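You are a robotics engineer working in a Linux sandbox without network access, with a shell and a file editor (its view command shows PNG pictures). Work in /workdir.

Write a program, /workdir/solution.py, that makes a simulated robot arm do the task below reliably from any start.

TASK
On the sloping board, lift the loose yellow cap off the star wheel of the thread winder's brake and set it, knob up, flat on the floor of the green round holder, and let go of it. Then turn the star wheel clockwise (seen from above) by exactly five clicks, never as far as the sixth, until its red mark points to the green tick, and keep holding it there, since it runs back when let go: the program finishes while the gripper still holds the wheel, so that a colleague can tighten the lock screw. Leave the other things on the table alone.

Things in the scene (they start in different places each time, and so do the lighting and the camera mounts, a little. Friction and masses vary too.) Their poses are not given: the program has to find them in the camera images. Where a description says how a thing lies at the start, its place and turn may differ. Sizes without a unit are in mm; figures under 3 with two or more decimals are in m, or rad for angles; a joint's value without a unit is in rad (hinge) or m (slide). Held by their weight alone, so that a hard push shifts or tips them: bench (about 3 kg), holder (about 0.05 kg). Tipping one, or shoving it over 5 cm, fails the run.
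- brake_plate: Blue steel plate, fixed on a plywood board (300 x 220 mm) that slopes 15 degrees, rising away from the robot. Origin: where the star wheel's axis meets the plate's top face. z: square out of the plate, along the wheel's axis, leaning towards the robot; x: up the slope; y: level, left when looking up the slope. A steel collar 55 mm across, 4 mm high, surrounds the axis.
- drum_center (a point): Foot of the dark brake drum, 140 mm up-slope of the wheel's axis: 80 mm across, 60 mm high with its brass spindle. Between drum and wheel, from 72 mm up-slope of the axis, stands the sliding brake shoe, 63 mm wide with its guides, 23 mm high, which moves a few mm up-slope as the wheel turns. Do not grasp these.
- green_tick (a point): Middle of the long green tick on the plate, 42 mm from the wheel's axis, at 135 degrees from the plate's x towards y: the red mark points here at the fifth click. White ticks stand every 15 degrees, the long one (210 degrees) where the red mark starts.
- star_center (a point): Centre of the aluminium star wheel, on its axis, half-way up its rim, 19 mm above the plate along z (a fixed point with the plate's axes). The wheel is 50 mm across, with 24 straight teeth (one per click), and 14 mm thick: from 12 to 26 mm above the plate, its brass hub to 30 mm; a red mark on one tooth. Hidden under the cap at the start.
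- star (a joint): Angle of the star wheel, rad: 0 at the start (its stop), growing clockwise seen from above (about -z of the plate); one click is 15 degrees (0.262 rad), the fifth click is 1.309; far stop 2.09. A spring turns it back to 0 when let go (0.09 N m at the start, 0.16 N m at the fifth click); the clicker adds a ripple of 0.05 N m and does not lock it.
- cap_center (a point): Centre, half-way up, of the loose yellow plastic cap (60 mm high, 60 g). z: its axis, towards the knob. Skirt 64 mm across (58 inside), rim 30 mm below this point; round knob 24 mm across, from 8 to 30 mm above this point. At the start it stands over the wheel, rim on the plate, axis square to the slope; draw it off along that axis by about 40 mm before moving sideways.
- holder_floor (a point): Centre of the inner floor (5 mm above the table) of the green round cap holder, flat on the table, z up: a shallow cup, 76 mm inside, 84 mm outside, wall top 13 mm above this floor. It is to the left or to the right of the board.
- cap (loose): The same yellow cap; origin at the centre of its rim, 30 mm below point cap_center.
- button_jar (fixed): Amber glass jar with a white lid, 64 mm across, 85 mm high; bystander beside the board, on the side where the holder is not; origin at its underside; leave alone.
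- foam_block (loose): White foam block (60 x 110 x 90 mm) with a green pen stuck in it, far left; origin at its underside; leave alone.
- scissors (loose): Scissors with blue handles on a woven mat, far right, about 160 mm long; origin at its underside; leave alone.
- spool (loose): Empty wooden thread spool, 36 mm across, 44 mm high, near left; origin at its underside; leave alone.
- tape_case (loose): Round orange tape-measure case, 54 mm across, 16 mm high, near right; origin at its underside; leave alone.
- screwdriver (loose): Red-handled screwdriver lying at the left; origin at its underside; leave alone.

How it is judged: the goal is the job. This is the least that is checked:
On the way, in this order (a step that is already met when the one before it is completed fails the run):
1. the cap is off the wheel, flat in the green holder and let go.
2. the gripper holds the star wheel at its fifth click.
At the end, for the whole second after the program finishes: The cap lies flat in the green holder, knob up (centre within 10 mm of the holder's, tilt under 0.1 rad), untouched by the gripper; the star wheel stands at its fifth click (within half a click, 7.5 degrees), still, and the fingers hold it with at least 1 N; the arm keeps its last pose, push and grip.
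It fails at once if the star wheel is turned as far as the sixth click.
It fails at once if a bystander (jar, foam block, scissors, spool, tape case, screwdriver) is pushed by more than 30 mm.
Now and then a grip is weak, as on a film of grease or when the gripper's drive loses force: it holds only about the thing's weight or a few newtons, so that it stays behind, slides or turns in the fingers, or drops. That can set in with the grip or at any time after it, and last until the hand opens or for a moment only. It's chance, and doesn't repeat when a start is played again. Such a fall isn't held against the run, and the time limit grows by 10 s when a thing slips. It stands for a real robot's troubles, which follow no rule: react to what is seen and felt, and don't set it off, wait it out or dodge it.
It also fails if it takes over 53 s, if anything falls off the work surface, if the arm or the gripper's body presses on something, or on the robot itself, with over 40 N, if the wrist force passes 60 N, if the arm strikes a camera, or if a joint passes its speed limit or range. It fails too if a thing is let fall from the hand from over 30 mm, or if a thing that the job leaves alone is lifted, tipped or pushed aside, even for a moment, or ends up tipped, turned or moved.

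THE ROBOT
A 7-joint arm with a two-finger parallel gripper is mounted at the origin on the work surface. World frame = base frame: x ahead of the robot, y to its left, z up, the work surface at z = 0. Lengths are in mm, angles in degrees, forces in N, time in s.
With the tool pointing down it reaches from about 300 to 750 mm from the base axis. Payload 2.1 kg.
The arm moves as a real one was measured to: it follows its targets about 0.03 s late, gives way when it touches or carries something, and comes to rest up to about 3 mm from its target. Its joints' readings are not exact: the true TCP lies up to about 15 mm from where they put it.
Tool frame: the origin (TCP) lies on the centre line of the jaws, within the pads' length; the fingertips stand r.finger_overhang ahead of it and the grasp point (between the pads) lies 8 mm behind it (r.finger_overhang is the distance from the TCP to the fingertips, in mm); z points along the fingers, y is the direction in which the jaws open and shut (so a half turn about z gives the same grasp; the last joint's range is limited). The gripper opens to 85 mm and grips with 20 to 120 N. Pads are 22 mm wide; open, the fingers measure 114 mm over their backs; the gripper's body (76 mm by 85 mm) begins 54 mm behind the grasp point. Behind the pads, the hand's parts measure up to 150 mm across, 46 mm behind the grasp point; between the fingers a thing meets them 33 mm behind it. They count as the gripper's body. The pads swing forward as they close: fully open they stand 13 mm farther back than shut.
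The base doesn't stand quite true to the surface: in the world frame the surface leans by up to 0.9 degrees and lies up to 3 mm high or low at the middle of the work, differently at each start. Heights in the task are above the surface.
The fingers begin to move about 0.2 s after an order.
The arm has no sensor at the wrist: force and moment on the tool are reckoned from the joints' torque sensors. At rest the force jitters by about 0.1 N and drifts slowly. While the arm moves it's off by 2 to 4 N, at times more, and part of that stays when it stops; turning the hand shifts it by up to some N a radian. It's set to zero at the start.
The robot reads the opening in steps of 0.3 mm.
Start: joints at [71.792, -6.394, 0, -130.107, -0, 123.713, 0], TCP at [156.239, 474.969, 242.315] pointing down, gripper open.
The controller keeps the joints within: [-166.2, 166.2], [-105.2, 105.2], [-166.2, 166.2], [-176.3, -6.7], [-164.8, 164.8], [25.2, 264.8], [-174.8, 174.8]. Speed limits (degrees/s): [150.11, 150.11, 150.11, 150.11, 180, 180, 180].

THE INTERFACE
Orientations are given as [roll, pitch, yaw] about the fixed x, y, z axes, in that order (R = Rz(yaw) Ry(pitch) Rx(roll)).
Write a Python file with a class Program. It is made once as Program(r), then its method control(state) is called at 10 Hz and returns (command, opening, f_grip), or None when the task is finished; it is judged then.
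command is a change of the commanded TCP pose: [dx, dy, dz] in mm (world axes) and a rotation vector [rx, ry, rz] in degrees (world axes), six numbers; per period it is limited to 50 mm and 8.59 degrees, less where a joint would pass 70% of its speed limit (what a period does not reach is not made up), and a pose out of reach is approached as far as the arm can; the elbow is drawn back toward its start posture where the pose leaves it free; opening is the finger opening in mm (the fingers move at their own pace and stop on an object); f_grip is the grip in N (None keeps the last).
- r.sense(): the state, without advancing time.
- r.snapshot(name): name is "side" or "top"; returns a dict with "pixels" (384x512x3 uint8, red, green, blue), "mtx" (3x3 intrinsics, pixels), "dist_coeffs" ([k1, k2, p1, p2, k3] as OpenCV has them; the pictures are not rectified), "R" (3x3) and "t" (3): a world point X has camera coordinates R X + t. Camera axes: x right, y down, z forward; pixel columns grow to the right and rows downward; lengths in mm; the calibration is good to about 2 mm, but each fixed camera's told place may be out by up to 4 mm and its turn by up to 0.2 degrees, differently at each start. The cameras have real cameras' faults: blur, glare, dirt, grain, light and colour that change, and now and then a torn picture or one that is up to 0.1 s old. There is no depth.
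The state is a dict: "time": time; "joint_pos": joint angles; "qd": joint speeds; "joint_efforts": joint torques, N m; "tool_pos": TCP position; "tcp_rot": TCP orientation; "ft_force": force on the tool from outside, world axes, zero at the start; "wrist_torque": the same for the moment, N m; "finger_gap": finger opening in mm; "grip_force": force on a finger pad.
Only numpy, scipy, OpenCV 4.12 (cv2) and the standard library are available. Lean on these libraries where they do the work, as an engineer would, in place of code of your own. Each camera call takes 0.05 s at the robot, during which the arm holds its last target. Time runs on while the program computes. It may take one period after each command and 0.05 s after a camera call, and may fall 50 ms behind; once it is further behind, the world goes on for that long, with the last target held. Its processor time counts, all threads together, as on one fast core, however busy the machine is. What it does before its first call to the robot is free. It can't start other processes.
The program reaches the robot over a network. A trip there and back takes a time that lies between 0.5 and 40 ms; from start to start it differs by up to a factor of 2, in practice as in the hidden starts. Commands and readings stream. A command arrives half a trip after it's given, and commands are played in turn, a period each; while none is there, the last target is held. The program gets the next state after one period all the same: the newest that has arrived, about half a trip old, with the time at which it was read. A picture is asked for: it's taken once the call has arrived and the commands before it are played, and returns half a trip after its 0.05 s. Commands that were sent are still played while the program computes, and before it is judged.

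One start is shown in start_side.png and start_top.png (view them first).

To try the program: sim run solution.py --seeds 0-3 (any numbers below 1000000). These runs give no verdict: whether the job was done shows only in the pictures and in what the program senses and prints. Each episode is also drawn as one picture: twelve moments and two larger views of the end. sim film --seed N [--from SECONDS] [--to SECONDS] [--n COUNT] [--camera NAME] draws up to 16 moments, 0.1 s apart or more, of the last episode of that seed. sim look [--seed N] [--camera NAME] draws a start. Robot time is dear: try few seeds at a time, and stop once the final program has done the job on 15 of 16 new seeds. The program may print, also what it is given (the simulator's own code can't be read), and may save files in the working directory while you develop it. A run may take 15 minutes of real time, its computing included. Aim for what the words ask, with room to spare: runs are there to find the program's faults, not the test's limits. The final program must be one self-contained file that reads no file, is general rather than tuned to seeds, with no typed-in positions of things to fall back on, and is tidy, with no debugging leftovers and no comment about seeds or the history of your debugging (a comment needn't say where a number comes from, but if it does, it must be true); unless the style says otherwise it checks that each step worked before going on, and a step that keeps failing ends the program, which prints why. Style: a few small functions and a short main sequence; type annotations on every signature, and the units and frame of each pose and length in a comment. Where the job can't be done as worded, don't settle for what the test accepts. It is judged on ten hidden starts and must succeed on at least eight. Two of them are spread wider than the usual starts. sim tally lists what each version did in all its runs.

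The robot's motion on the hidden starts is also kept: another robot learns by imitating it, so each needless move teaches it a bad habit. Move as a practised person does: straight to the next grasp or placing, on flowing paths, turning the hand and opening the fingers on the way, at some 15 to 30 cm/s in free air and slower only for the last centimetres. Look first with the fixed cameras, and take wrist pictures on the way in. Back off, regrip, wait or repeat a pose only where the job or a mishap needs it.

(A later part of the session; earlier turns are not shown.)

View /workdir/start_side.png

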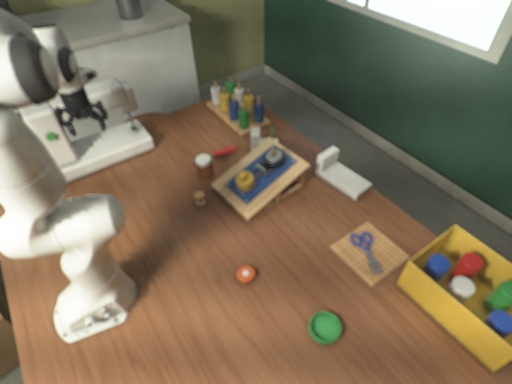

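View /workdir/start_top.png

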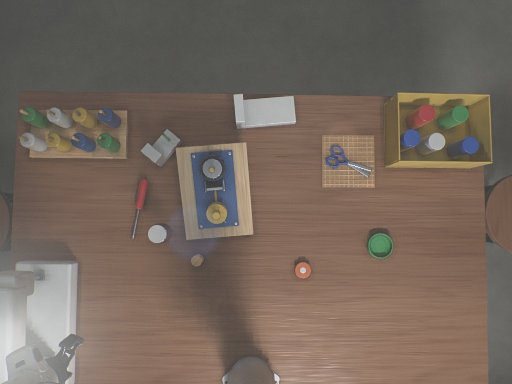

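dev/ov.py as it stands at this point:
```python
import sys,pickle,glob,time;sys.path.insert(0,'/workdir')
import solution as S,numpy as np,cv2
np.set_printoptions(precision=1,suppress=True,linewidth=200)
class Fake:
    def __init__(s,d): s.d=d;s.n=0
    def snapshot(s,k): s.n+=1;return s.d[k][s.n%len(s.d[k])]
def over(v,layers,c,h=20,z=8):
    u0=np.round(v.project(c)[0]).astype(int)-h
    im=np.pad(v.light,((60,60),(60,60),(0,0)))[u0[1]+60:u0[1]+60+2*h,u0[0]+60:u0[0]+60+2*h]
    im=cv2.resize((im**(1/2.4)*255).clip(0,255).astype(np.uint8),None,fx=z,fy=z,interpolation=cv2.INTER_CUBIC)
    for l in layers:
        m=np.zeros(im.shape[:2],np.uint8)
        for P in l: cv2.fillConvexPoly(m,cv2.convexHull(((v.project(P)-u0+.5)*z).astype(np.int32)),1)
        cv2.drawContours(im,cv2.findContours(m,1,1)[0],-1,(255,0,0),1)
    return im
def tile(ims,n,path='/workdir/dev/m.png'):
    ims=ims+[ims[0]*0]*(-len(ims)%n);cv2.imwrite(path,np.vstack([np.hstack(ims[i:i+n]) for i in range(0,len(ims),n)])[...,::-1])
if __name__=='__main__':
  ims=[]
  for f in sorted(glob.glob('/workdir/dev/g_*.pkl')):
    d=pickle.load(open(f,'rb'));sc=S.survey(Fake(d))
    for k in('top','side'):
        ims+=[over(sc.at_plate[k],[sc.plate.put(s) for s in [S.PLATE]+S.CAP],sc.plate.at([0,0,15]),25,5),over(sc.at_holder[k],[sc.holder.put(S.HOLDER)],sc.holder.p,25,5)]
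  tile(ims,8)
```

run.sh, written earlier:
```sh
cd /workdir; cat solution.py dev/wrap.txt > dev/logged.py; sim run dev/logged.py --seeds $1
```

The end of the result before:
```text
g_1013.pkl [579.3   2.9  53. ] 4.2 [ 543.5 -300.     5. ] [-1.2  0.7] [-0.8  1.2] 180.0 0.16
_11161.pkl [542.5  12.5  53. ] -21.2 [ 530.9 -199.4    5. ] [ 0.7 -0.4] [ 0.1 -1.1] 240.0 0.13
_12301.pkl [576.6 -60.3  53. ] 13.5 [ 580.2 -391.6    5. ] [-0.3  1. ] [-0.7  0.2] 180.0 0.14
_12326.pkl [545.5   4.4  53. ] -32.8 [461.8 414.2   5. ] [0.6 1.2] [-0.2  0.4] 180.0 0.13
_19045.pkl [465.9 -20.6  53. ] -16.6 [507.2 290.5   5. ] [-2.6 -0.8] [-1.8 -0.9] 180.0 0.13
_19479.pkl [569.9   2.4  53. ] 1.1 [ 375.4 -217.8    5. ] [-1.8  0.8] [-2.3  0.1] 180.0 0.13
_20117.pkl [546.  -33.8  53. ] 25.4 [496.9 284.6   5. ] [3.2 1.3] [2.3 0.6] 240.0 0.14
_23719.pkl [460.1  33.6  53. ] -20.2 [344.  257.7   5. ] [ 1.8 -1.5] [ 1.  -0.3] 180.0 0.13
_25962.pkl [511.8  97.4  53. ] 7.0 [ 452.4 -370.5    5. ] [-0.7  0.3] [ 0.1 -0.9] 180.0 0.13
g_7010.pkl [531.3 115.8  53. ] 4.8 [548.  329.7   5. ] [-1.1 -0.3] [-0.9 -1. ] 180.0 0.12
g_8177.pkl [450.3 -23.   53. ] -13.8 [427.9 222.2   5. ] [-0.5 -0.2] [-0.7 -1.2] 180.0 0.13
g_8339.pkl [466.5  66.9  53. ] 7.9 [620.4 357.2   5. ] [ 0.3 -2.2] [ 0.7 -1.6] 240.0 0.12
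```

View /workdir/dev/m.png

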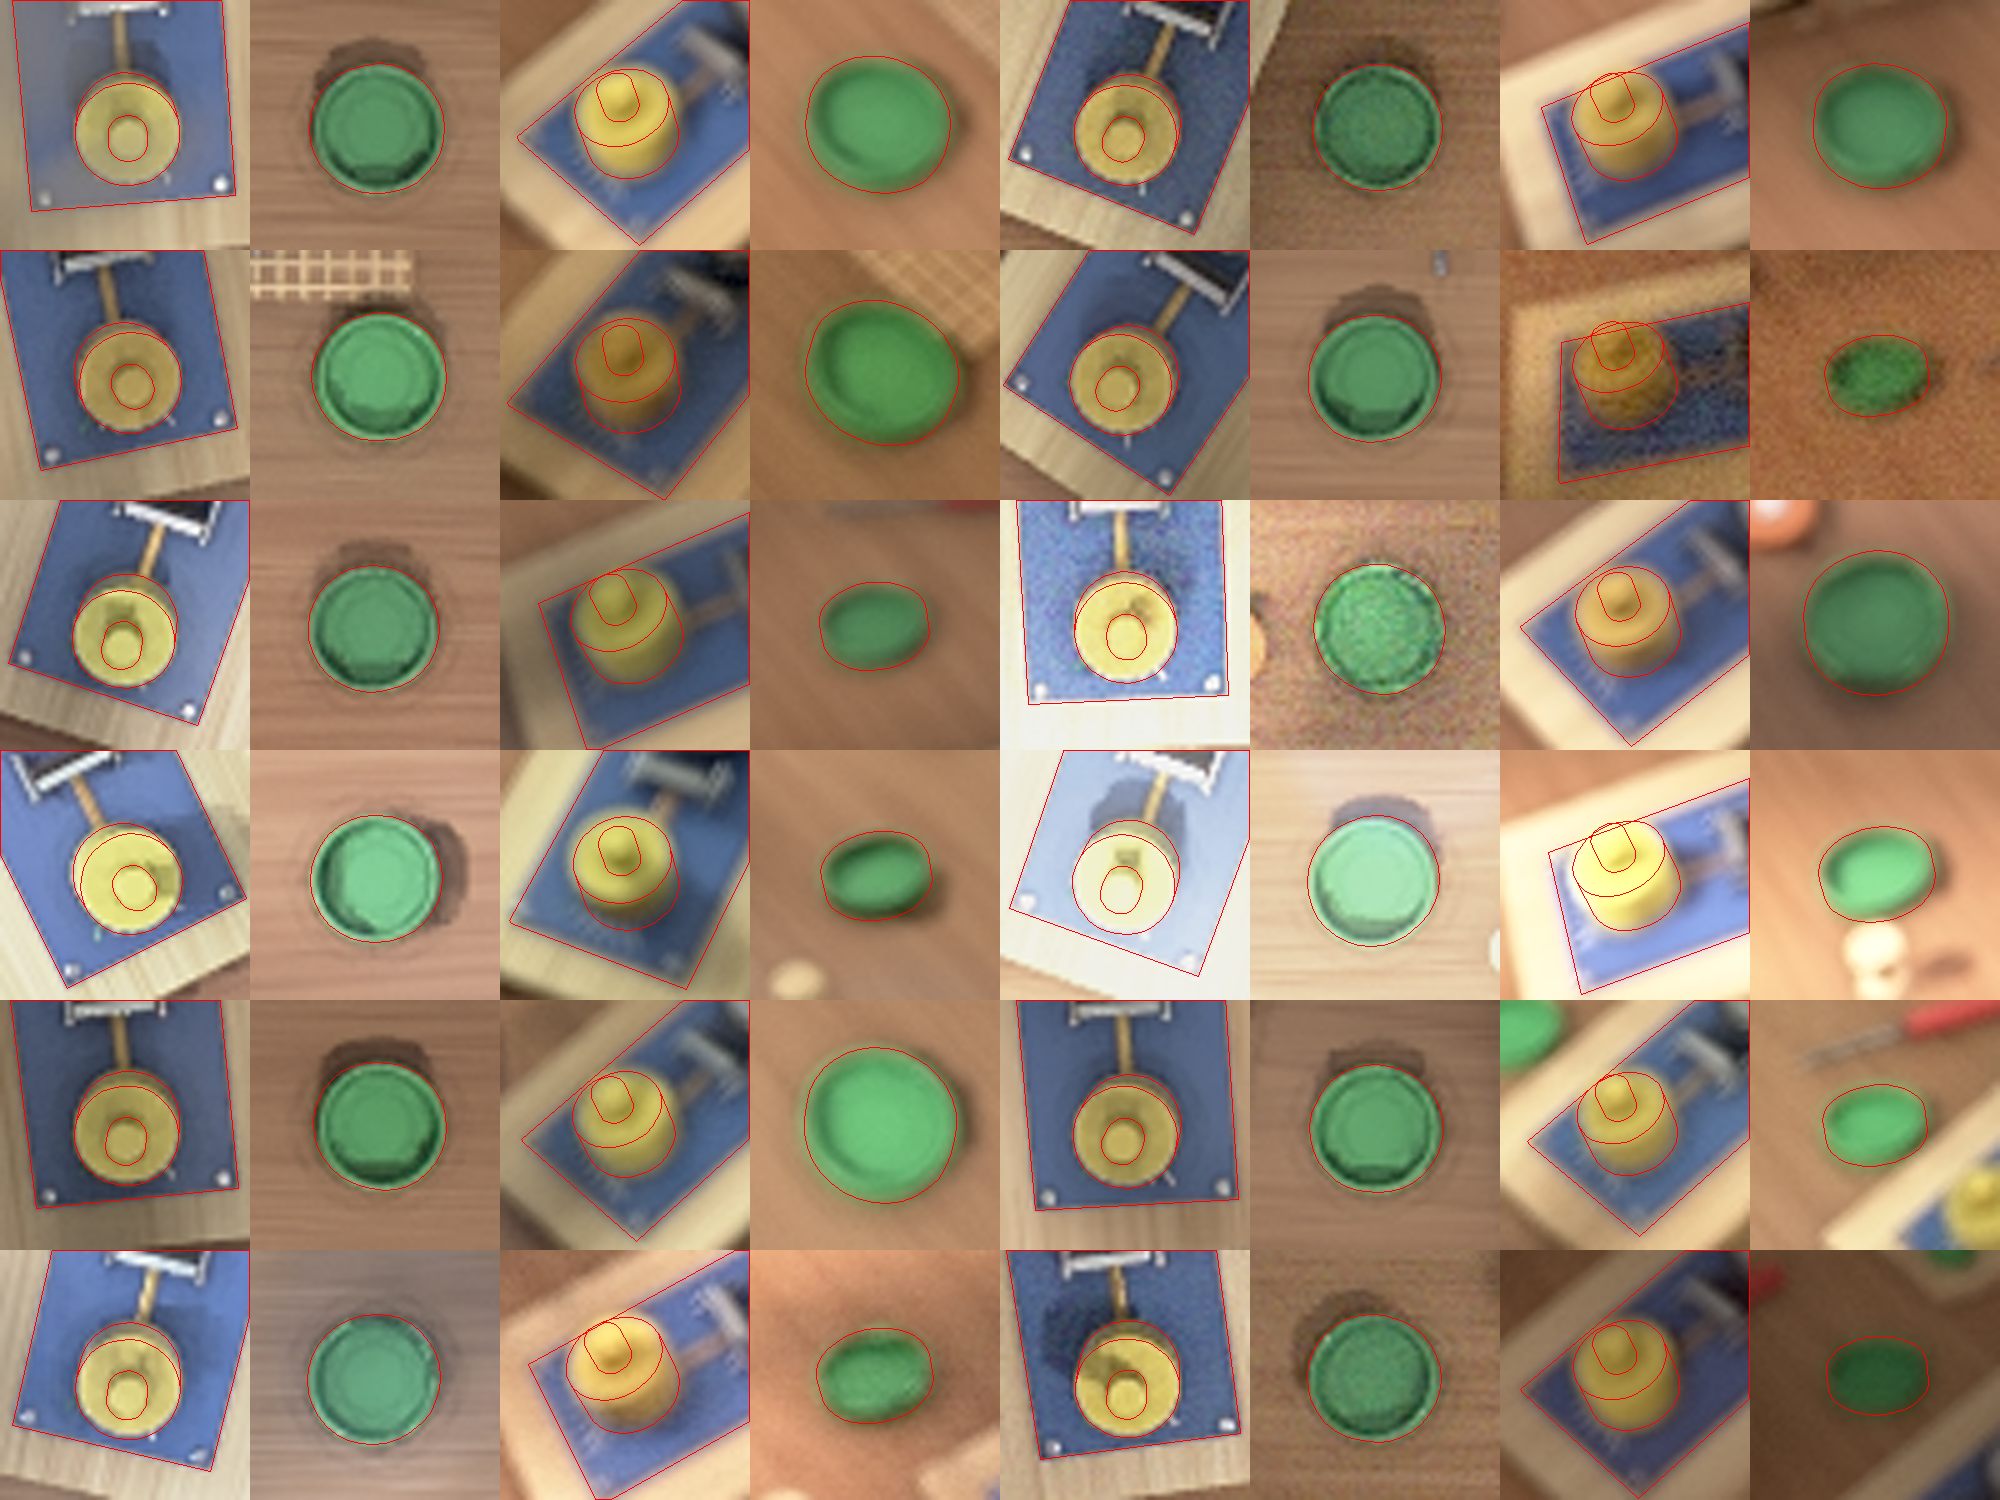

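```bash
cd /workdir; bash dev/run.sh 0-2; cat > dev/lg.py <<'E'
import pickle,sys,numpy as np
from scipy.spatial.transform import Rotation as Ro
np.set_printoptions(precision=1,suppress=True,linewidth=200,formatter={'float':lambda x:'%6.1f'%x})
d=pickle.load(open('/workdir/dev/r_%s.pkl'%sys.argv[1],'rb'));a,b=(float(x) for x in sys.argv[2:4]);pp=None
for s in d['log']:
    R=Ro.from_euler('xyz',s['tcp_rot'],degrees=True);v=0 if pp is None else np.linalg.norm(s['tool_pos']-pp)*10;pp=s['tool_pos']
    if a<=s['time']<=b: print('%5.2f'%s['time'],s['tool_pos'],'v%3d'%v,'e',R.inv().apply(s['tool_pos']-s['cp']),'%4.1f'%(R.inv()*Ro.from_rotvec(s['cr'])).as_rotvec(degrees=True)[2],'F',R.inv().apply(s['ft_force']),'Mz %.2f E %.2f q7 %.1f gap %.1f g %.1f'%(R.inv().apply(s['wrist_torque'])[2],s['joint_efforts'][6],s['joint_pos'][6],s['finger_gap'],s['grip_force']))
E
python3 dev/lg.py 1013 0 99
```

```text
seed 0: ran (15.3 s, 0.23 s of it while the program computed)
  peaks (forces smoothed over 0.04 s; joint_speed as a share of its limit): {'wrist_N': 7.8, 'joint_speed': 0.37}
  printed:
    error [-1.7 -0.9 -5.9]
    gap 22.399999999999995 [1.9 0.2 0.1]
    there [  0.9  12.1 -11.3] 22.399999999999995
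    touch True [ 0.3  1.1 -0.4]
    gap 47.31999999999999 [ 2.4 -1.6  1.5]
    end [ 2.6 -0.1  1.5]
    key 1013 t=13.8
seed 1: ran (16.51 s, 0.24 s of it while the program computed)
  peaks (forces smoothed over 0.04 s; joint_speed as a share of its limit): {'wrist_N': 10.19, 'joint_speed': 0.45}
  printed:
    error [-10.5   4.1  -1.5]
    gap 22.399999999999995 [ 2.3 -0.2  0.5]
    there [ 1.5 -5.9 -4.3] 22.399999999999995
    touch True [ 0.2  0.2 -3. ]
    gap 47.31999999999999 [ 2.1 -2.   1.3]
    end [1.9 0.3 1.2]
    key 20117 t=15.0
seed 2: ran (15.51 s, 0.25 s of it while the program computed)
  peaks (forces smoothed over 0.04 s; joint_speed as a share of its limit): {'wrist_N': 11.29, 'joint_speed': 0.47}
  printed:
    error [-5.  -2.2 -2.9]
    gap 22.399999999999995 [ 0.1  0.6 -0. ]
    there [-1.7  9.6 -5.5] 22.959999999999997
    touch True [1.7 1.5 0.7]
    gap 47.31999999999999 [ 1.  -0.4  0.6]
    end [ 1.  -0.4  0.6]
    key 11161 t=14.0
seed 0 drawn, picture: /workdir/pics/film_18_0.png
seed 1 drawn, picture: /workdir/pics/film_18_1.png
seed 2 drawn, picture: /workdir/pics/film_18_2.png
3 run
 0.00 [ 156.1  474.2  241.7] v  0 e [   0.0    0.0    0.0] -0.0 F [   0.0    0.0    0.0] Mz 0.00 E 0.10 q7 0.0 gap 85.4 g 0.0
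 0.39 [ 156.7  473.9  241.6] v  7 e [   1.6   -1.9   -0.1] -0.1 F [  -0.0   -0.8   -0.6] Mz -0.01 E -0.12 q7 -0.0 gap 85.4 g 0.0
 0.49 [ 159.9  470.8  240.9] v 44 e [   3.3   -3.4    0.2] -0.2 F [   1.1   -2.7    1.0] Mz 0.01 E -0.16 q7 -0.4 gap 85.4 g 0.0
 0.59 [ 166.5  463.1  240.3] v101 e [   4.5   -4.7    0.1] -0.2 F [   1.9   -1.9    2.7] Mz 0.05 E -0.21 q7 -1.3 gap 74.2 g 0.0
 0.69 [ 176.5  451.0  239.9] v156 e [   5.2   -5.5   -0.5] -0.2 F [   1.2   -3.1    0.6] Mz 0.01 E -0.16 q7 -2.8 gap 70.0 g 0.0
 0.79 [ 189.2  435.4  239.0] v202 e [   6.0   -6.6   -0.9] -0.3 F [   1.9   -2.0    0.1] Mz 0.06 E -0.18 q7 -4.8 gap 70.0 g 0.0
 0.89 [ 204.8  416.3  237.4] v246 e [   7.0   -7.6   -1.0] -0.4 F [   2.5   -2.5    2.9] Mz 0.08 E -0.22 q7 -7.3 gap 70.0 g 0.0
 0.99 [ 222.6  394.6  235.6] v281 e [   6.8   -6.9   -1.1] -0.5 F [   1.9   -0.8    1.5] Mz 0.06 E -0.18 q7 -10.2 gap 70.0 g 0.0
 1.09 [ 240.1  372.7  234.0] v280 e [   6.3   -6.3   -1.3] -0.5 F [   0.5   -1.8    0.5] Mz -0.01 E -0.11 q7 -13.3 gap 70.0 g 0.0
 1.19 [ 256.8  351.6  232.0] v269 e [   6.5   -6.7   -1.5] -0.5 F [   1.9   -1.9    0.8] Mz 0.07 E -0.18 q7 -16.3 gap 70.0 g 0.0
 1.29 [ 273.8  330.6  229.9] v271 e [   6.8   -6.8   -1.5] -0.6 F [  -0.3   -3.2    0.0] Mz -0.06 E -0.05 q7 -19.6 gap 70.0 g 0.0
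 1.39 [ 291.2  309.3  227.7] v276 e [   6.8   -6.4   -1.6] -0.6 F [   2.1   -2.5    2.0] Mz 0.07 E -0.16 q7 -23.0 gap 70.0 g 0.0
 1.49 [ 308.5  288.0  225.5] v274 e [   6.8   -6.2   -1.8] -0.6 F [   1.3   -1.6    0.5] Mz 0.05 E -0.12 q7 -26.5 gap 70.0 g 0.0
 1.59 [ 325.6  266.9  223.1] v272 e [   6.9   -6.2   -2.0] -0.6 F [   2.3   -3.1    0.3] Mz 0.07 E -0.15 q7 -30.2 gap 70.0 g 0.0
 1.69 [ 342.8  245.7  220.4] v273 e [   7.0   -6.1   -2.2] -0.6 F [   0.5   -3.9    0.6] Mz -0.03 E -0.07 q7 -34.0 gap 70.0 g 0.0
 1.79 [ 360.1  224.6  217.7] v274 e [   7.1   -5.9   -2.3] -0.6 F [   1.6   -2.5    1.3] Mz 0.04 E -0.13 q7 -38.0 gap 70.0 g 0.0
 1.89 [ 376.8  203.4  215.3] v271 e [   7.0   -6.1   -3.2] -0.6 F [   2.3   -2.2    0.2] Mz 0.08 E -0.19 q7 -42.1 gap 70.0 g 0.0
 1.99 [ 393.5  182.1  212.8] v271 e [   6.7   -6.4   -4.2] -0.6 F [   1.0   -3.4    0.8] Mz -0.01 E -0.09 q7 -46.4 gap 70.0 g 0.0
 2.09 [ 410.5  161.1  208.9] v272 e [   6.8   -6.6   -4.0] -0.6 F [   2.3   -3.8    0.9] Mz 0.05 E -0.16 q7 -50.8 gap 70.0 g 0.0
 2.19 [ 427.5  140.5  204.3] v271 e [   7.1   -6.9   -3.5] -0.6 F [   0.9   -2.7   -0.9] Mz 0.01 E -0.11 q7 -55.3 gap 70.0 g 0.0
 2.29 [ 445.2  119.3  200.4] v278 e [   6.7   -6.4   -3.9] -0.5 F [   1.7   -4.0   -0.2] Mz 0.01 E -0.12 q7 -60.0 gap 70.0 g 0.0
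 2.39 [ 462.5   98.4  196.0] v275 e [   6.4   -6.3   -4.6] -0.5 F [   1.5   -3.9   -0.3] Mz 0.01 E -0.14 q7 -64.9 gap 70.0 g 0.0
 2.49 [ 479.7   78.0  190.6] v271 e [   6.6   -6.4   -4.9] -0.4 F [   0.8   -4.0    1.2] Mz -0.03 E -0.09 q7 -70.4 gap 70.0 g 0.0
 2.59 [ 497.0   57.9  184.4] v273 e [   6.5   -6.5   -5.3] -0.4 F [   2.4   -4.3    0.3] Mz 0.04 E -0.18 q7 -76.2 gap 70.0 g 0.0
 2.69 [ 514.0   38.4  177.1] v268 e [   5.6   -6.1   -5.7] -0.3 F [   0.6   -4.8   -0.8] Mz -0.05 E -0.08 q7 -82.7 gap 70.0 g 0.0
 2.79 [ 529.3   21.6  168.8] v241 e [   3.3   -4.6   -5.2] -0.3 F [   0.7   -3.0   -1.6] Mz 0.01 E -0.08 q7 -89.1 gap 70.0 g 0.0
 2.89 [ 541.3   10.1  160.1] v187 e [   1.9   -3.1   -4.5] -0.2 F [   1.4   -2.8   -0.7] Mz 0.05 E -0.13 q7 -94.5 gap 70.0 g 0.0
 2.99 [ 549.6    3.4  151.7] v136 e [   0.6   -1.8   -3.8] -0.1 F [   1.4   -3.6   -0.0] Mz 0.04 E -0.09 q7 -98.6 gap 70.0 g 0.0
 3.09 [ 554.2    0.8  144.2] v 91 e [  -0.4   -0.7   -2.2] -0.1 F [   0.8   -3.4   -0.4] Mz 0.00 E -0.07 q7 -101.0 gap 70.0 g 0.0
 3.19 [ 555.8    1.1  139.6] v 48 e [  -0.0   -0.4    0.2] -0.1 F [  -0.2   -2.9   -0.6] Mz -0.06 E -0.02 q7 -101.8 gap 70.0 g 0.0
 3.29 [ 556.2    1.9  139.3] v  9 e [   0.7   -0.0    0.7] -0.0 F [   0.6   -3.2   -1.9] Mz -0.05 E -0.02 q7 -101.8 gap 70.0 g 0.0
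 3.57 [ 556.6    2.1  139.6] v  5 e [   0.7   -0.3   -1.8] -0.1 F [   0.9   -4.5   -1.1] Mz -0.03 E -0.04 q7 -101.8 gap 70.0 g 0.0
 3.67 [ 557.3    2.4  136.9] v 28 e [   0.6   -1.6   -6.1] -0.0 F [   1.2   -3.9   -2.4] Mz -0.02 E -0.20 q7 -102.0 gap 70.0 g 0.0
 3.77 [ 560.7    2.1  128.1] v 94 e [  -0.2   -1.6   -7.5] -0.1 F [  -1.0   -2.8   -2.7] Mz -0.09 E -0.06 q7 -103.2 gap 70.0 g 0.0
 3.87 [ 564.6    2.6  115.9] v128 e [  -0.0   -1.2   -1.9] -0.0 F [   1.1   -3.9    0.3] Mz -0.02 E -0.05 q7 -104.5 gap 70.0 g 0.0
 3.97 [ 566.8    3.3  109.8] v 65 e [   0.6   -0.6    2.2] -0.0 F [   1.3   -4.2    0.2] Mz -0.02 E -0.08 q7 -104.9 gap 70.0 g 0.0
 4.07 [ 567.7    3.2  111.1] v 15 e [   0.4    0.5    1.1] -0.2 F [   2.1   -4.0   -0.4] Mz 0.04 E -0.18 q7 -104.9 gap 70.0 g 0.0
 4.17 [ 568.1    2.7  112.8] v 18 e [  -0.2    1.4   -0.4] -0.0 F [   1.7   -3.0    0.1] Mz 0.03 E 0.11 q7 -104.9 gap 70.0 g 0.0
 4.27 [ 567.8    2.8  112.3] v  5 e [  -0.0    0.9   -0.0]  0.0 F [   0.4   -2.0    1.0] Mz -0.02 E 0.15 q7 -104.7 gap 58.2 g 0.0
 4.37 [ 567.6    3.2  111.8] v  6 e [   0.4    0.7    0.4]  0.0 F [   0.2   -3.9    1.8] Mz -0.05 E 0.17 q7 -104.3 gap 43.1 g 0.0
 4.47 [ 567.5    3.1  111.6] v  2 e [   0.3    0.5    0.6]  0.0 F [   0.3   -3.3    1.4] Mz -0.05 E 0.16 q7 -104.0 gap 28.0 g 0.0
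 4.57 [ 569.0    3.2  113.2] v 21 e [   0.3    2.4   -0.5]  0.0 F [   0.2   -3.0    0.1] Mz -0.06 E 0.19 q7 -103.8 gap 22.4 g 39.5
 4.67 [ 568.6    3.1  112.7] v  6 e [   0.2    1.9   -0.1]  0.0 F [   0.6   -2.4    0.0] Mz -0.04 E 0.18 q7 -103.5 gap 22.4 g 39.8
 4.77 [ 568.8    3.1  113.1] v  4 e [   0.2    2.2    1.9]  0.0 F [   0.4   -3.2    1.4] Mz -0.06 E 0.18 q7 -103.2 gap 22.4 g 39.6
 4.87 [ 567.9    2.9  116.4] v 34 e [   0.1    2.2    5.8]  0.0 F [  -0.2   -4.0    2.9] Mz -0.09 E 0.25 q7 -102.5 gap 22.4 g 39.6
 4.97 [ 565.2    3.1  126.0] v 99 e [   0.4    1.9    7.2]  0.0 F [   0.1   -4.3    2.4] Mz -0.07 E 0.20 q7 -101.3 gap 22.4 g 39.6
 5.07 [ 561.9    3.0  140.1] v144 e [   0.6    2.4    4.6]  0.0 F [   0.4   -3.2    1.5] Mz -0.04 E 0.16 q7 -99.9 gap 22.4 g 39.6
 5.17 [ 558.2    2.4  152.4] v129 e [   0.3    2.1    3.5]  0.0 F [  -0.5   -3.5   -0.7] Mz -0.08 E 0.21 q7 -98.7 gap 22.4 g 39.6
 5.27 [ 555.2    1.4  162.2] v102 e [   1.9    1.8    3.7]  0.0 F [   0.9   -2.7    1.3] Mz -0.03 E 0.11 q7 -97.8 gap 22.4 g 39.6
 5.37 [ 552.8   -4.5  170.4] v103 e [   7.2    2.1    3.0] -0.1 F [   3.6   -2.9   -0.1] Mz 0.04 E -0.32 q7 -97.6 gap 22.4 g 39.6
 5.47 [ 550.2  -21.0  176.0] v175 e [   8.8    1.2    1.7] -0.0 F [   4.6   -3.2   -0.1] Mz 0.11 E -0.30 q7 -98.9 gap 22.4 g 39.6
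 5.57 [ 547.9  -45.2  178.7] v244 e [   8.0   -0.1    0.8]  0.1 F [   1.5   -2.8    1.2] Mz 0.01 E -0.23 q7 -100.8 gap 22.4 g 39.6
 5.67 [ 546.2  -71.3  180.4] v262 e [   9.2   -1.3   -0.7]  0.2 F [   2.2   -0.3    0.6] Mz 0.07 E -0.28 q7 -102.8 gap 22.4 g 39.6
 5.77 [ 545.6  -99.2  180.5] v278 e [   8.9   -1.8   -0.8]  0.3 F [   2.0   -3.8   -0.2] Mz 0.03 E -0.22 q7 -104.4 gap 22.4 g 39.6
 5.87 [ 545.6 -127.1  179.6] v279 e [   8.5   -2.0    0.1]  0.3 F [   2.0   -1.7    0.0] Mz 0.06 E -0.28 q7 -105.4 gap 22.4 g 39.6
 5.97 [ 545.4 -154.2  179.3] v271 e [   8.9   -2.3    0.4]  0.4 F [   2.5   -2.7    0.5] Mz 0.06 E -0.29 q7 -106.0 gap 22.4 g 39.6
 6.07 [ 544.9 -181.6  179.7] v273 e [   9.0   -2.8    0.0]  0.4 F [   2.8   -1.3    1.4] Mz 0.10 E -0.32 q7 -106.5 gap 22.4 g 39.6
 6.17 [ 544.4 -209.3  179.8] v277 e [   8.7   -3.3   -0.1]  0.3 F [   1.7   -0.1    0.5] Mz 0.07 E -0.30 q7 -106.9 gap 22.4 g 39.7
 6.27 [ 544.1 -236.7  179.0] v274 e [   8.6   -3.5   -1.3]  0.3 F [   1.9   -2.3    1.3] Mz 0.05 E -0.28 q7 -107.4 gap 22.4 g 39.7
 6.37 [ 543.7 -262.2  174.3] v259 e [   5.6   -3.1   -5.4]  0.2 F [   1.3   -0.4   -0.3] Mz 0.08 E -0.26 q7 -108.2 gap 22.4 g 39.6
 6.47 [ 543.0 -281.6  161.4] v232 e [   2.2   -2.8   -7.8]  0.1 F [  -0.3   -1.7   -1.2] Mz 0.02 E -0.16 q7 -109.0 gap 22.4 g 39.6
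 6.57 [ 542.6 -292.1  141.5] v225 e [   1.0   -3.0   -7.2]  0.0 F [   0.3   -1.4    0.0] Mz 0.04 E -0.15 q7 -109.3 gap 22.4 g 39.6
 6.67 [ 543.7 -297.1  120.9] v211 e [   0.1   -1.7   -3.2] -0.0 F [   1.1   -1.5    0.7] Mz 0.06 E -0.18 q7 -109.4 gap 22.4 g 39.6
 6.77 [ 544.4 -298.3  106.4] v145 e [   0.3   -1.0   -0.7] -0.0 F [  -0.7   -1.6    2.3] Mz -0.06 E 0.05 q7 -109.4 gap 22.4 g 39.6
 6.87 [ 545.0 -298.5   99.2] v 72 e [   0.5   -0.5   -0.8] -0.0 F [   2.1   -2.9    0.7] Mz 0.05 E -0.00 q7 -109.4 gap 22.4 g 39.6
 6.97 [ 545.4 -298.5   96.2] v 30 e [   0.6   -0.1   -0.2] -0.0 F [  -0.4   -2.0   -0.0] Mz -0.05 E 0.14 q7 -109.4 gap 22.4 g 39.6
 7.07 [ 545.6 -298.5   95.3] v  8 e [   0.6    0.1    0.6] -0.0 F [  -0.2   -2.2    0.7] Mz -0.05 E 0.18 q7 -109.3 gap 22.4 g 39.6
 7.36 [ 545.7 -299.0   95.2] v  5 e [   2.3   -0.1    0.8]  0.0 F [   0.8   -1.8    0.5] Mz -0.01 E 0.14 q7 -109.1 gap 22.4 g 39.6
 7.46 [ 545.0 -302.4   95.5] v 34 e [   4.7   -0.9   -1.2] -0.1 F [   1.7   -0.5    1.4] Mz 0.04 E -0.16 q7 -109.0 gap 22.4 g 39.6
 7.56 [ 543.2 -308.9   93.1] v 72 e [   1.4   -1.6   -4.9] -0.2 F [   1.8   -1.4   -1.5] Mz 0.08 E -0.22 q7 -109.3 gap 22.4 g 39.6
 7.66 [ 542.7 -312.0   85.3] v 83 e [  -1.3   -1.4   -2.1] -0.2 F [  -0.1   -0.3    0.1] Mz 0.04 E -0.11 q7 -109.6 gap 22.4 g 39.6
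 7.76 [ 544.2 -310.4   79.1] v 65 e [   0.7   -0.4    1.1]  0.0 F [   0.8   -0.4    0.8] Mz 0.02 E 0.14 q7 -109.5 gap 22.4 g 39.6
 7.86 [ 545.2 -309.2   77.9] v 20 e [   2.1    0.3   -0.6]  0.0 F [   0.1   -0.2   -0.8] Mz -0.02 E 0.12 q7 -109.2 gap 22.4 g 39.6
 7.96 [ 544.7 -310.1   76.9] v 14 e [   1.1   -0.0   -2.6] -0.0 F [   0.6   -2.2   -5.0] Mz -0.03 E 0.17 q7 -109.1 gap 22.4 g 40.2
 8.06 [ 545.0 -310.7   77.0] v  6 e [   0.6    0.4   -0.1] -0.0 F [   1.0   -1.3   -2.6] Mz 0.05 E 0.08 q7 -108.9 gap 22.4 g 39.8
 8.16 [ 544.9 -310.8   77.1] v  1 e [   0.6    0.4   -0.2] -0.0 F [   1.1   -0.6   -1.4] Mz 0.04 E 0.10 q7 -108.6 gap 22.4 g 39.8
 8.26 [ 544.9 -310.5   76.8] v  4 e [   0.8    0.3    0.1] -0.0 F [   0.2   -1.3   -1.1] Mz -0.02 E 0.13 q7 -108.5 gap 34.4 g 0.0
 8.36 [ 544.8 -310.6   76.5] v  3 e [   0.7    0.2    0.4] -0.0 F [  -0.4   -1.4   -1.6] Mz -0.04 E 0.19 q7 -108.3 gap 49.3 g 0.0
 8.46 [ 544.9 -310.8   77.0] v  5 e [   0.5    0.4    2.3] -0.0 F [  -0.0   -1.0   -0.4] Mz -0.01 E 0.15 q7 -108.1 gap 64.1 g 0.0
 8.56 [ 545.9 -311.3   81.2] v 43 e [   0.3    1.4    5.2] -0.0 F [   1.1   -2.3    1.5] Mz 0.02 E 0.12 q7 -107.9 gap 70.0 g 0.0
 8.66 [ 545.9 -311.2   91.2] v 99 e [   0.5    1.4    6.4]  0.0 F [  -0.5   -1.9    2.6] Mz -0.05 E 0.21 q7 -107.6 gap 70.0 g 0.0
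 8.76 [ 546.0 -311.1  105.5] v143 e [   0.5    1.5    4.8]  0.0 F [  -0.1    0.2    2.9] Mz -0.00 E 0.12 q7 -107.2 gap 70.0 g 0.0
 8.86 [ 545.8 -310.6  119.1] v136 e [  -0.3    1.5    2.8]  0.0 F [  -0.2   -0.3   -0.1] Mz -0.01 E 0.13 q7 -106.8 gap 70.0 g 0.0
 8.96 [ 546.2 -306.4  129.2] v108 e [  -5.2    3.2    2.2]  0.1 F [  -3.4   -0.9    1.1] Mz -0.12 E 0.28 q7 -106.0 gap 70.0 g 0.0
 9.06 [ 547.3 -292.7  136.4] v155 e [  -7.9    4.8    1.9]  0.2 F [  -2.6   -1.5    0.3] Mz -0.08 E 0.22 q7 -104.1 gap 70.0 g 0.0
 9.16 [ 548.1 -270.0  142.4] v235 e [  -7.5    5.1    0.9]  0.5 F [  -1.0    0.1    0.6] Mz -0.03 E 0.14 q7 -101.0 gap 70.0 g 0.0
 9.26 [ 549.2 -243.8  147.0] v265 e [  -7.7    6.0   -0.4]  0.7 F [  -0.8   -0.0   -1.8] Mz -0.05 E 0.09 q7 -96.9 gap 70.0 g 0.0
 9.36 [ 549.4 -216.1  149.3] v278 e [  -7.1    5.7   -0.3]  0.9 F [   1.0    0.8    1.0] Mz 0.05 E -0.01 q7 -92.5 gap 70.0 g 0.0
 9.46 [ 549.8 -188.9  150.9] v272 e [  -7.0    5.8    0.4]  0.9 F [  -1.8    1.8   -0.0] Mz -0.06 E 0.12 q7 -87.7 gap 70.0 g 0.0
 9.56 [ 550.5 -161.9  153.3] v271 e [  -6.8    6.3    0.4]  1.0 F [  -1.8    0.8    0.6] Mz -0.09 E 0.13 q7 -82.7 gap 70.0 g 0.0
 9.66 [ 551.1 -134.5  155.9] v275 e [  -6.3    6.5    0.2]  1.0 F [  -1.6    1.7    0.1] Mz -0.06 E 0.11 q7 -77.3 gap 70.0 g 0.0
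 9.76 [ 551.5 -107.0  158.2] v276 e [  -5.9    6.4    0.2]  1.0 F [  -0.4    1.8    0.1] Mz -0.01 E 0.05 q7 -71.6 gap 70.0 g 0.0
 9.86 [ 552.0  -79.2  160.3] v278 e [  -5.3    6.2    0.5]  0.9 F [  -0.8    0.6   -0.3] Mz -0.04 E 0.08 q7 -65.8 gap 70.0 g 0.0
 9.96 [ 552.5  -51.7  162.0] v275 e [  -4.7    5.6   -0.7]  0.8 F [  -2.5    2.9   -0.6] Mz -0.09 E 0.18 q7 -59.9 gap 70.0 g 0.0
10.06 [ 553.1  -26.5  161.0] v252 e [  -2.8    3.2   -2.8]  0.6 F [   1.7    3.2   -0.9] Mz 0.09 E -0.04 q7 -54.3 gap 70.0 g 0.0
10.16 [ 554.0   -7.7  156.0] v194 e [  -1.4    0.3   -5.5]  0.4 F [   0.2    1.7   -1.4] Mz 0.00 E 0.04 q7 -50.0 gap 70.0 g 0.0
10.26 [ 556.4    2.3  146.2] v141 e [  -0.2   -1.7   -7.1]  0.2 F [  -0.0    2.4   -2.2] Mz -0.01 E 0.07 q7 -47.3 gap 70.0 g 0.0
10.36 [ 559.7    4.4  131.3] v154 e [   0.1   -2.8   -7.6]  0.1 F [   0.7    2.5   -3.3] Mz 0.05 E -0.00 q7 -46.2 gap 70.0 g 0.0
10.46 [ 564.0    3.1  114.9] v170 e [  -1.2   -1.7   -4.0]  0.0 F [   1.7    1.5    1.0] Mz 0.12 E 0.02 q7 -46.1 gap 70.0 g 0.0
10.56 [ 567.8    2.7  102.5] v129 e [  -1.3   -0.9   -2.8] -0.0 F [   1.2    2.1   -0.9] Mz 0.09 E 0.05 q7 -46.0 gap 70.0 g 0.0
10.66 [ 570.6    3.7   93.5] v 94 e [  -0.4   -1.3   -4.6]  0.0 F [   1.0    3.5   -1.1] Mz 0.08 E 0.05 q7 -45.9 gap 70.0 g 0.0
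10.76 [ 572.9    4.2   84.7] v 90 e [  -0.2   -1.5   -2.6]  0.0 F [   0.0    0.7   -2.0] Mz 0.01 E 0.11 q7 -45.8 gap 70.0 g 0.0
10.86 [ 574.6    3.8   79.1] v 58 e [  -0.4   -1.0    0.8] -0.0 F [   1.4    0.7   -1.1] Mz 0.09 E -0.01 q7 -45.8 gap 70.0 g 0.0
10.96 [ 575.5    3.7   79.1] v  8 e [   0.1   -0.4    1.0] -0.0 F [   1.3    1.2    0.4] Mz 0.07 E -0.01 q7 -45.8 gap 70.0 g 0.0
11.06 [ 576.1    4.0   80.2] v 12 e [   0.9    0.1    0.2]  0.0 F [   0.5    1.8    0.2] Mz 0.04 E 0.07 q7 -45.8 gap 70.0 g 0.0
11.16 [ 576.0    3.9   80.2] v  0 e [   0.8    0.0    0.2]  0.0 F [  -0.3    1.2    1.1] Mz -0.01 E 0.10 q7 -45.8 gap 58.2 g 0.0
11.26 [ 577.4    1.9   82.3] v 32 e [   0.8    2.8   -1.6] -0.1 F [   0.6    5.4    7.2] Mz -0.04 E -0.04 q7 -45.8 gap 47.3 g 63.3
11.36 [ 577.4    1.9   82.3] v  1 e [   0.8    2.6   -1.5] -0.1 F [  -0.8    3.6   -0.1] Mz -0.06 E -0.02 q7 -45.8 gap 47.3 g 63.9
11.46 [ 577.4    1.9   82.3] v  0 e [   0.8    2.5   -1.5] -0.1 F [  -0.6    3.6    0.0] Mz -0.05 E -0.02 q7 -45.8 gap 47.3 g 63.9
11.56 [ 577.4    1.9   82.3] v  0 e [   0.8    2.5   -1.5]  0.3 F [   0.5    3.2   -0.6] Mz -0.12 E 0.23 q7 -45.6 gap 47.3 g 64.0
11.66 [ 577.4    1.9   82.2] v  0 e [   0.9    2.5   -1.5]  0.6 F [   1.3    3.6   -2.3] Mz -0.12 E 0.15 q7 -44.4 gap 47.3 g 64.1
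11.76 [ 577.4    2.0   82.2] v  0 e [   0.9    2.4   -1.4]  0.8 F [   0.1    4.1   -5.0] Mz -0.11 E 0.15 q7 -42.5 gap 47.3 g 64.3
11.86 [ 577.4    2.0   82.2] v  0 e [   1.1    2.3   -1.1]  1.0 F [   1.0    3.5   -2.6] Mz -0.06 E 0.07 q7 -39.9 gap 47.3 g 64.3
11.96 [ 577.3    2.1   82.2] v  0 e [   1.2    2.1   -1.1]  1.1 F [   2.1    4.0   -2.1] Mz 0.01 E -0.01 q7 -36.6 gap 47.3 g 64.2
12.06 [ 577.3    2.2   82.2] v  1 e [   1.3    1.9   -1.0]  1.3 F [   2.7    3.2   -2.5] Mz -0.00 E -0.04 q7 -32.8 gap 47.3 g 64.2
12.16 [ 577.2    2.3   82.2] v  1 e [   1.5    1.7   -0.9]  1.4 F [   2.6    4.0   -2.7] Mz -0.03 E 0.01 q7 -28.6 gap 47.3 g 64.2
12.26 [ 577.2    2.4   82.2] v  1 e [   1.6    1.4   -0.8]  1.5 F [   2.3    3.2   -1.6] Mz -0.07 E 0.06 q7 -24.0 gap 47.3 g 64.1
12.36 [ 577.1    2.6   82.3] v  1 e [   1.7    1.1   -0.8]  1.5 F [   5.4    5.2    0.4] Mz 0.02 E -0.11 q7 -19.1 gap 47.3 g 63.8
12.46 [ 577.1    2.7   82.3] v  1 e [   1.6    0.8   -0.9]  1.6 F [   5.8    5.6    1.8] Mz 0.05 E -0.12 q7 -14.2 gap 47.3 g 63.8
12.56 [ 577.2    2.8   82.3] v  1 e [   1.4    0.4   -0.9]  1.6 F [   5.3    4.3    1.6] Mz 0.04 E -0.10 q7 -9.1 gap 47.3 g 63.8
12.66 [ 577.2    3.0   82.3] v  1 e [   1.3    0.2   -1.0]  1.6 F [   7.5    5.8    1.6] Mz 0.09 E -0.12 q7 -4.2 gap 47.3 g 63.9
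12.76 [ 577.2    3.1   82.3] v  1 e [   1.0   -0.2   -1.1]  1.5 F [   7.2    3.4    0.5] Mz 0.13 E -0.17 q7 0.7 gap 47.3 g 63.9
12.86 [ 577.3    3.2   82.3] v  1 e [   0.8   -0.3   -1.1]  1.4 F [   7.2    6.0   -0.2] Mz 0.19 E -0.20 q7 5.3 gap 47.3 g 63.9
12.96 [ 577.3    3.3   82.3] v  1 e [   0.6   -0.7   -1.2]  1.3 F [   7.7    5.3    0.2] Mz 0.15 E -0.13 q7 9.5 gap 47.3 g 64.0
13.06 [ 577.4    3.3   82.4] v  0 e [   0.3   -0.9   -1.2]  1.2 F [   8.3    3.4   -0.3] Mz 0.21 E -0.18 q7 13.2 gap 47.3 g 63.9
13.16 [ 577.4    3.4   82.4] v  0 e [   0.1   -1.1   -1.2]  1.0 F [   6.9    3.5    0.1] Mz 0.19 E -0.16 q7 16.4 gap 47.3 g 64.0
13.26 [ 577.5    3.4   82.4] v  0 e [  -0.1   -1.2   -1.3]  0.8 F [   6.3    6.0    0.7] Mz 0.22 E -0.14 q7 19.0 gap 47.3 g 64.0
13.36 [ 577.5    3.5   82.4] v  0 e [  -0.3   -1.5   -1.3]  0.5 F [   6.3    4.9   -1.4] Mz 0.22 E -0.10 q7 20.8 gap 47.3 g 63.9
13.46 [ 577.5    3.5   82.4] v  0 e [  -0.4   -1.7   -1.2]  0.3 F [   4.4    3.9   -0.8] Mz 0.13 E 0.03 q7 21.6 gap 47.3 g 63.9
13.56 [ 577.5    3.5   82.4] v  0 e [  -0.4   -1.7   -1.2]  0.1 F [   4.8    4.1   -1.5] Mz 0.15 E 0.03 q7 21.8 gap 47.3 g 64.0
13.66 [ 577.5    3.5   82.3] v  0 e [  -0.4   -1.7   -1.2]  0.1 F [   3.8    5.1   -5.1] Mz 0.16 E -0.00 q7 21.9 gap 47.3 g 64.3
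13.76 [ 577.5    3.4   82.3] v  0 e [  -0.4   -1.7   -1.2]  0.1 F [   4.1    4.9   -4.9] Mz 0.18 E -0.05 q7 22.2 gap 47.3 g 64.3
```

View /workdir/pics/film_18_0.png

```bash
cd /workdir; cat > dev/ov2.py <<'E'
from ov import *
from scipy.spatial.transform import Rotation as Ro
class Rep:
    def __init__(s,d): s.p=list(d['pics']);s.i=0
    def snapshot(s,k):
        n,p,s.st=s.p[s.i];s.i+=1;assert n==k;return p
    def sense(s): return s.st
def load(k):
    d=pickle.load(open(k,'rb'));r=Rep(d);return d,r,S.survey(r)
if __name__=='__main__':
  ims=[];M=S.match
  def spy(view,layers,hidden,empty=None,reach=6):
    o=M(view,layers,hidden,empty,reach)
    if empty is not None:
        print(view.name,o[0],o[1].ravel());ims.append(over(view.shifted(o[0]),layers+[hidden],layers[0][0].mean(0)*.5+layers[-1][-1].mean(0)*.2+layers[-1][0].mean(0)*.3,32,7))
    return o
  S.match=spy
  for k in sys.argv[1:]:
    d,r,sc=load('/workdir/dev/r_%s.pkl'%k);arm=S.Arm(r)
    e=S.look_at_hand(arm,sc.at_plate,np.zeros(3),10)
    e2=S.look_at_hand(arm,sc.at_holder,e,4,S.Pose(np.array([0,0,55.]),Ro.from_euler('x',180,degrees=True)));print(e,e2-e)
  tile(ims,4)
E
cd dev; python3 ov2.py 1013 20117 11161
```

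View /workdir/dev/m.png

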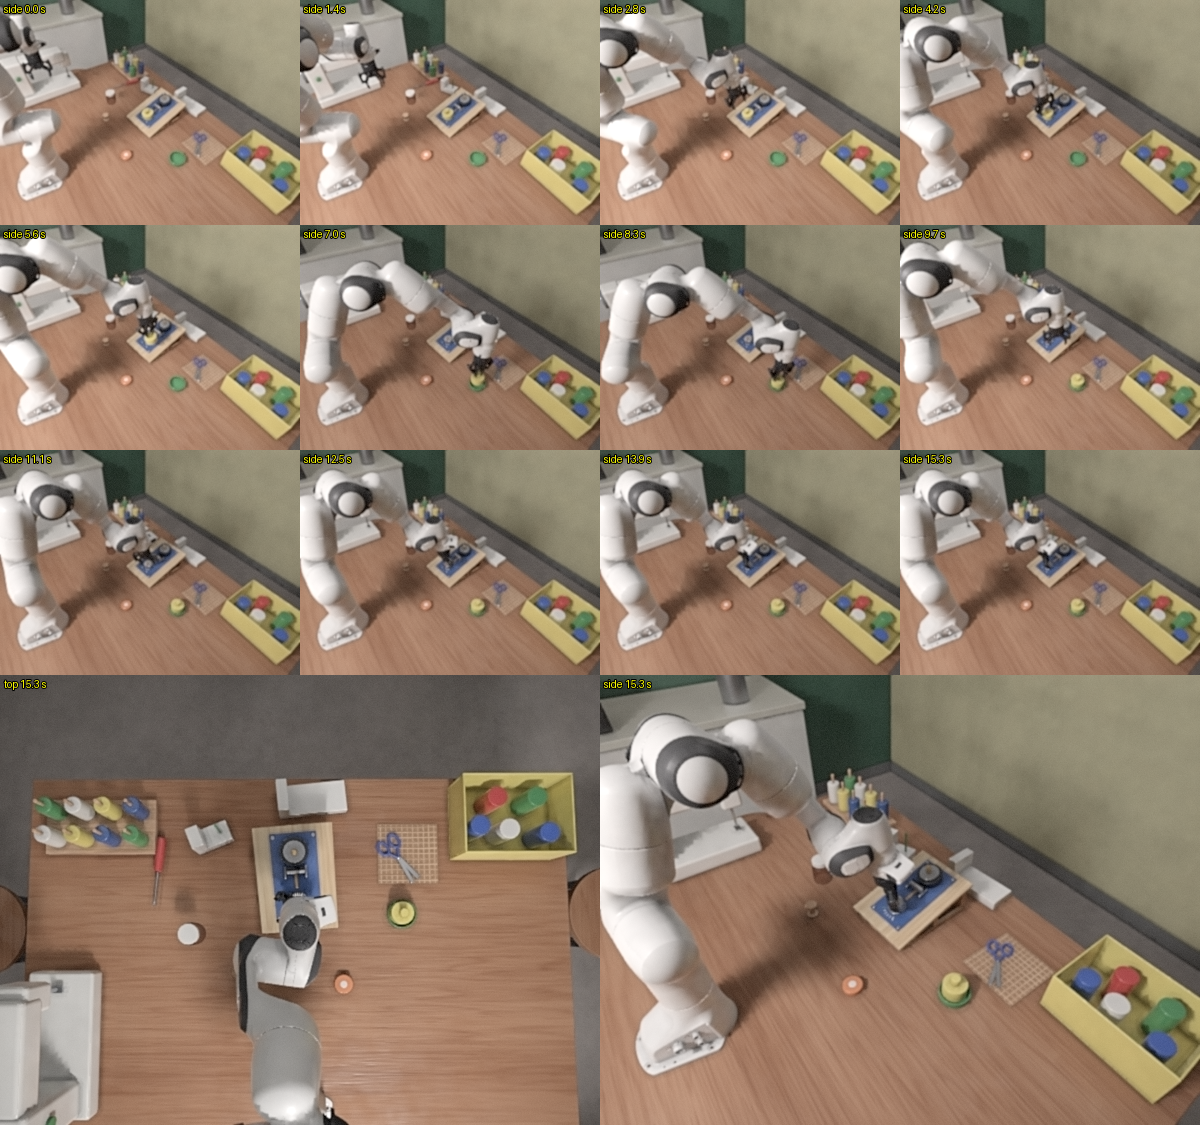

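```text
top [0.3 2.5] [ 5.1 -0.6 -0.6  1.1]
side [0.1 1.8] [ 8.6 -0.4 -0.4  7.9]
top [-13.5   7.9] [1.9 0.2 0.2 2. ]
side [-0.8 -0.5] [ 7.5 -0.3 -0.3  7. ]
[-1.7 -0.9 -5.9] [  0.9  12.1 -11.3]
top [-1.2  3.1] [ 4.1 -1.1 -1.1  3.3]
side [-3.7  1.2] [ 8.2 -0.5 -0.5  7.4]
top [ 2.8 -1.1] [2.8 0.  0.  3.9]
side [1.1 1.6] [ 8.3 -0.6 -0.6  6.9]
[-10.5   4.1  -1.5] [ 1.5 -5.9 -4.3]
top [0.2 3.1] [5.5 0.5 0.5 2.8]
side [-0.3  1.7] [ 8.7 -0.4 -0.4  8.2]
top [-9.4  5.8] [2.5 0.3 0.3 3.4]
side [-0.2 -0.7] [ 7.8 -0.1 -0.1  7.2]
[-5.  -2.2 -2.9] [-1.7  9.6 -5.5]
```

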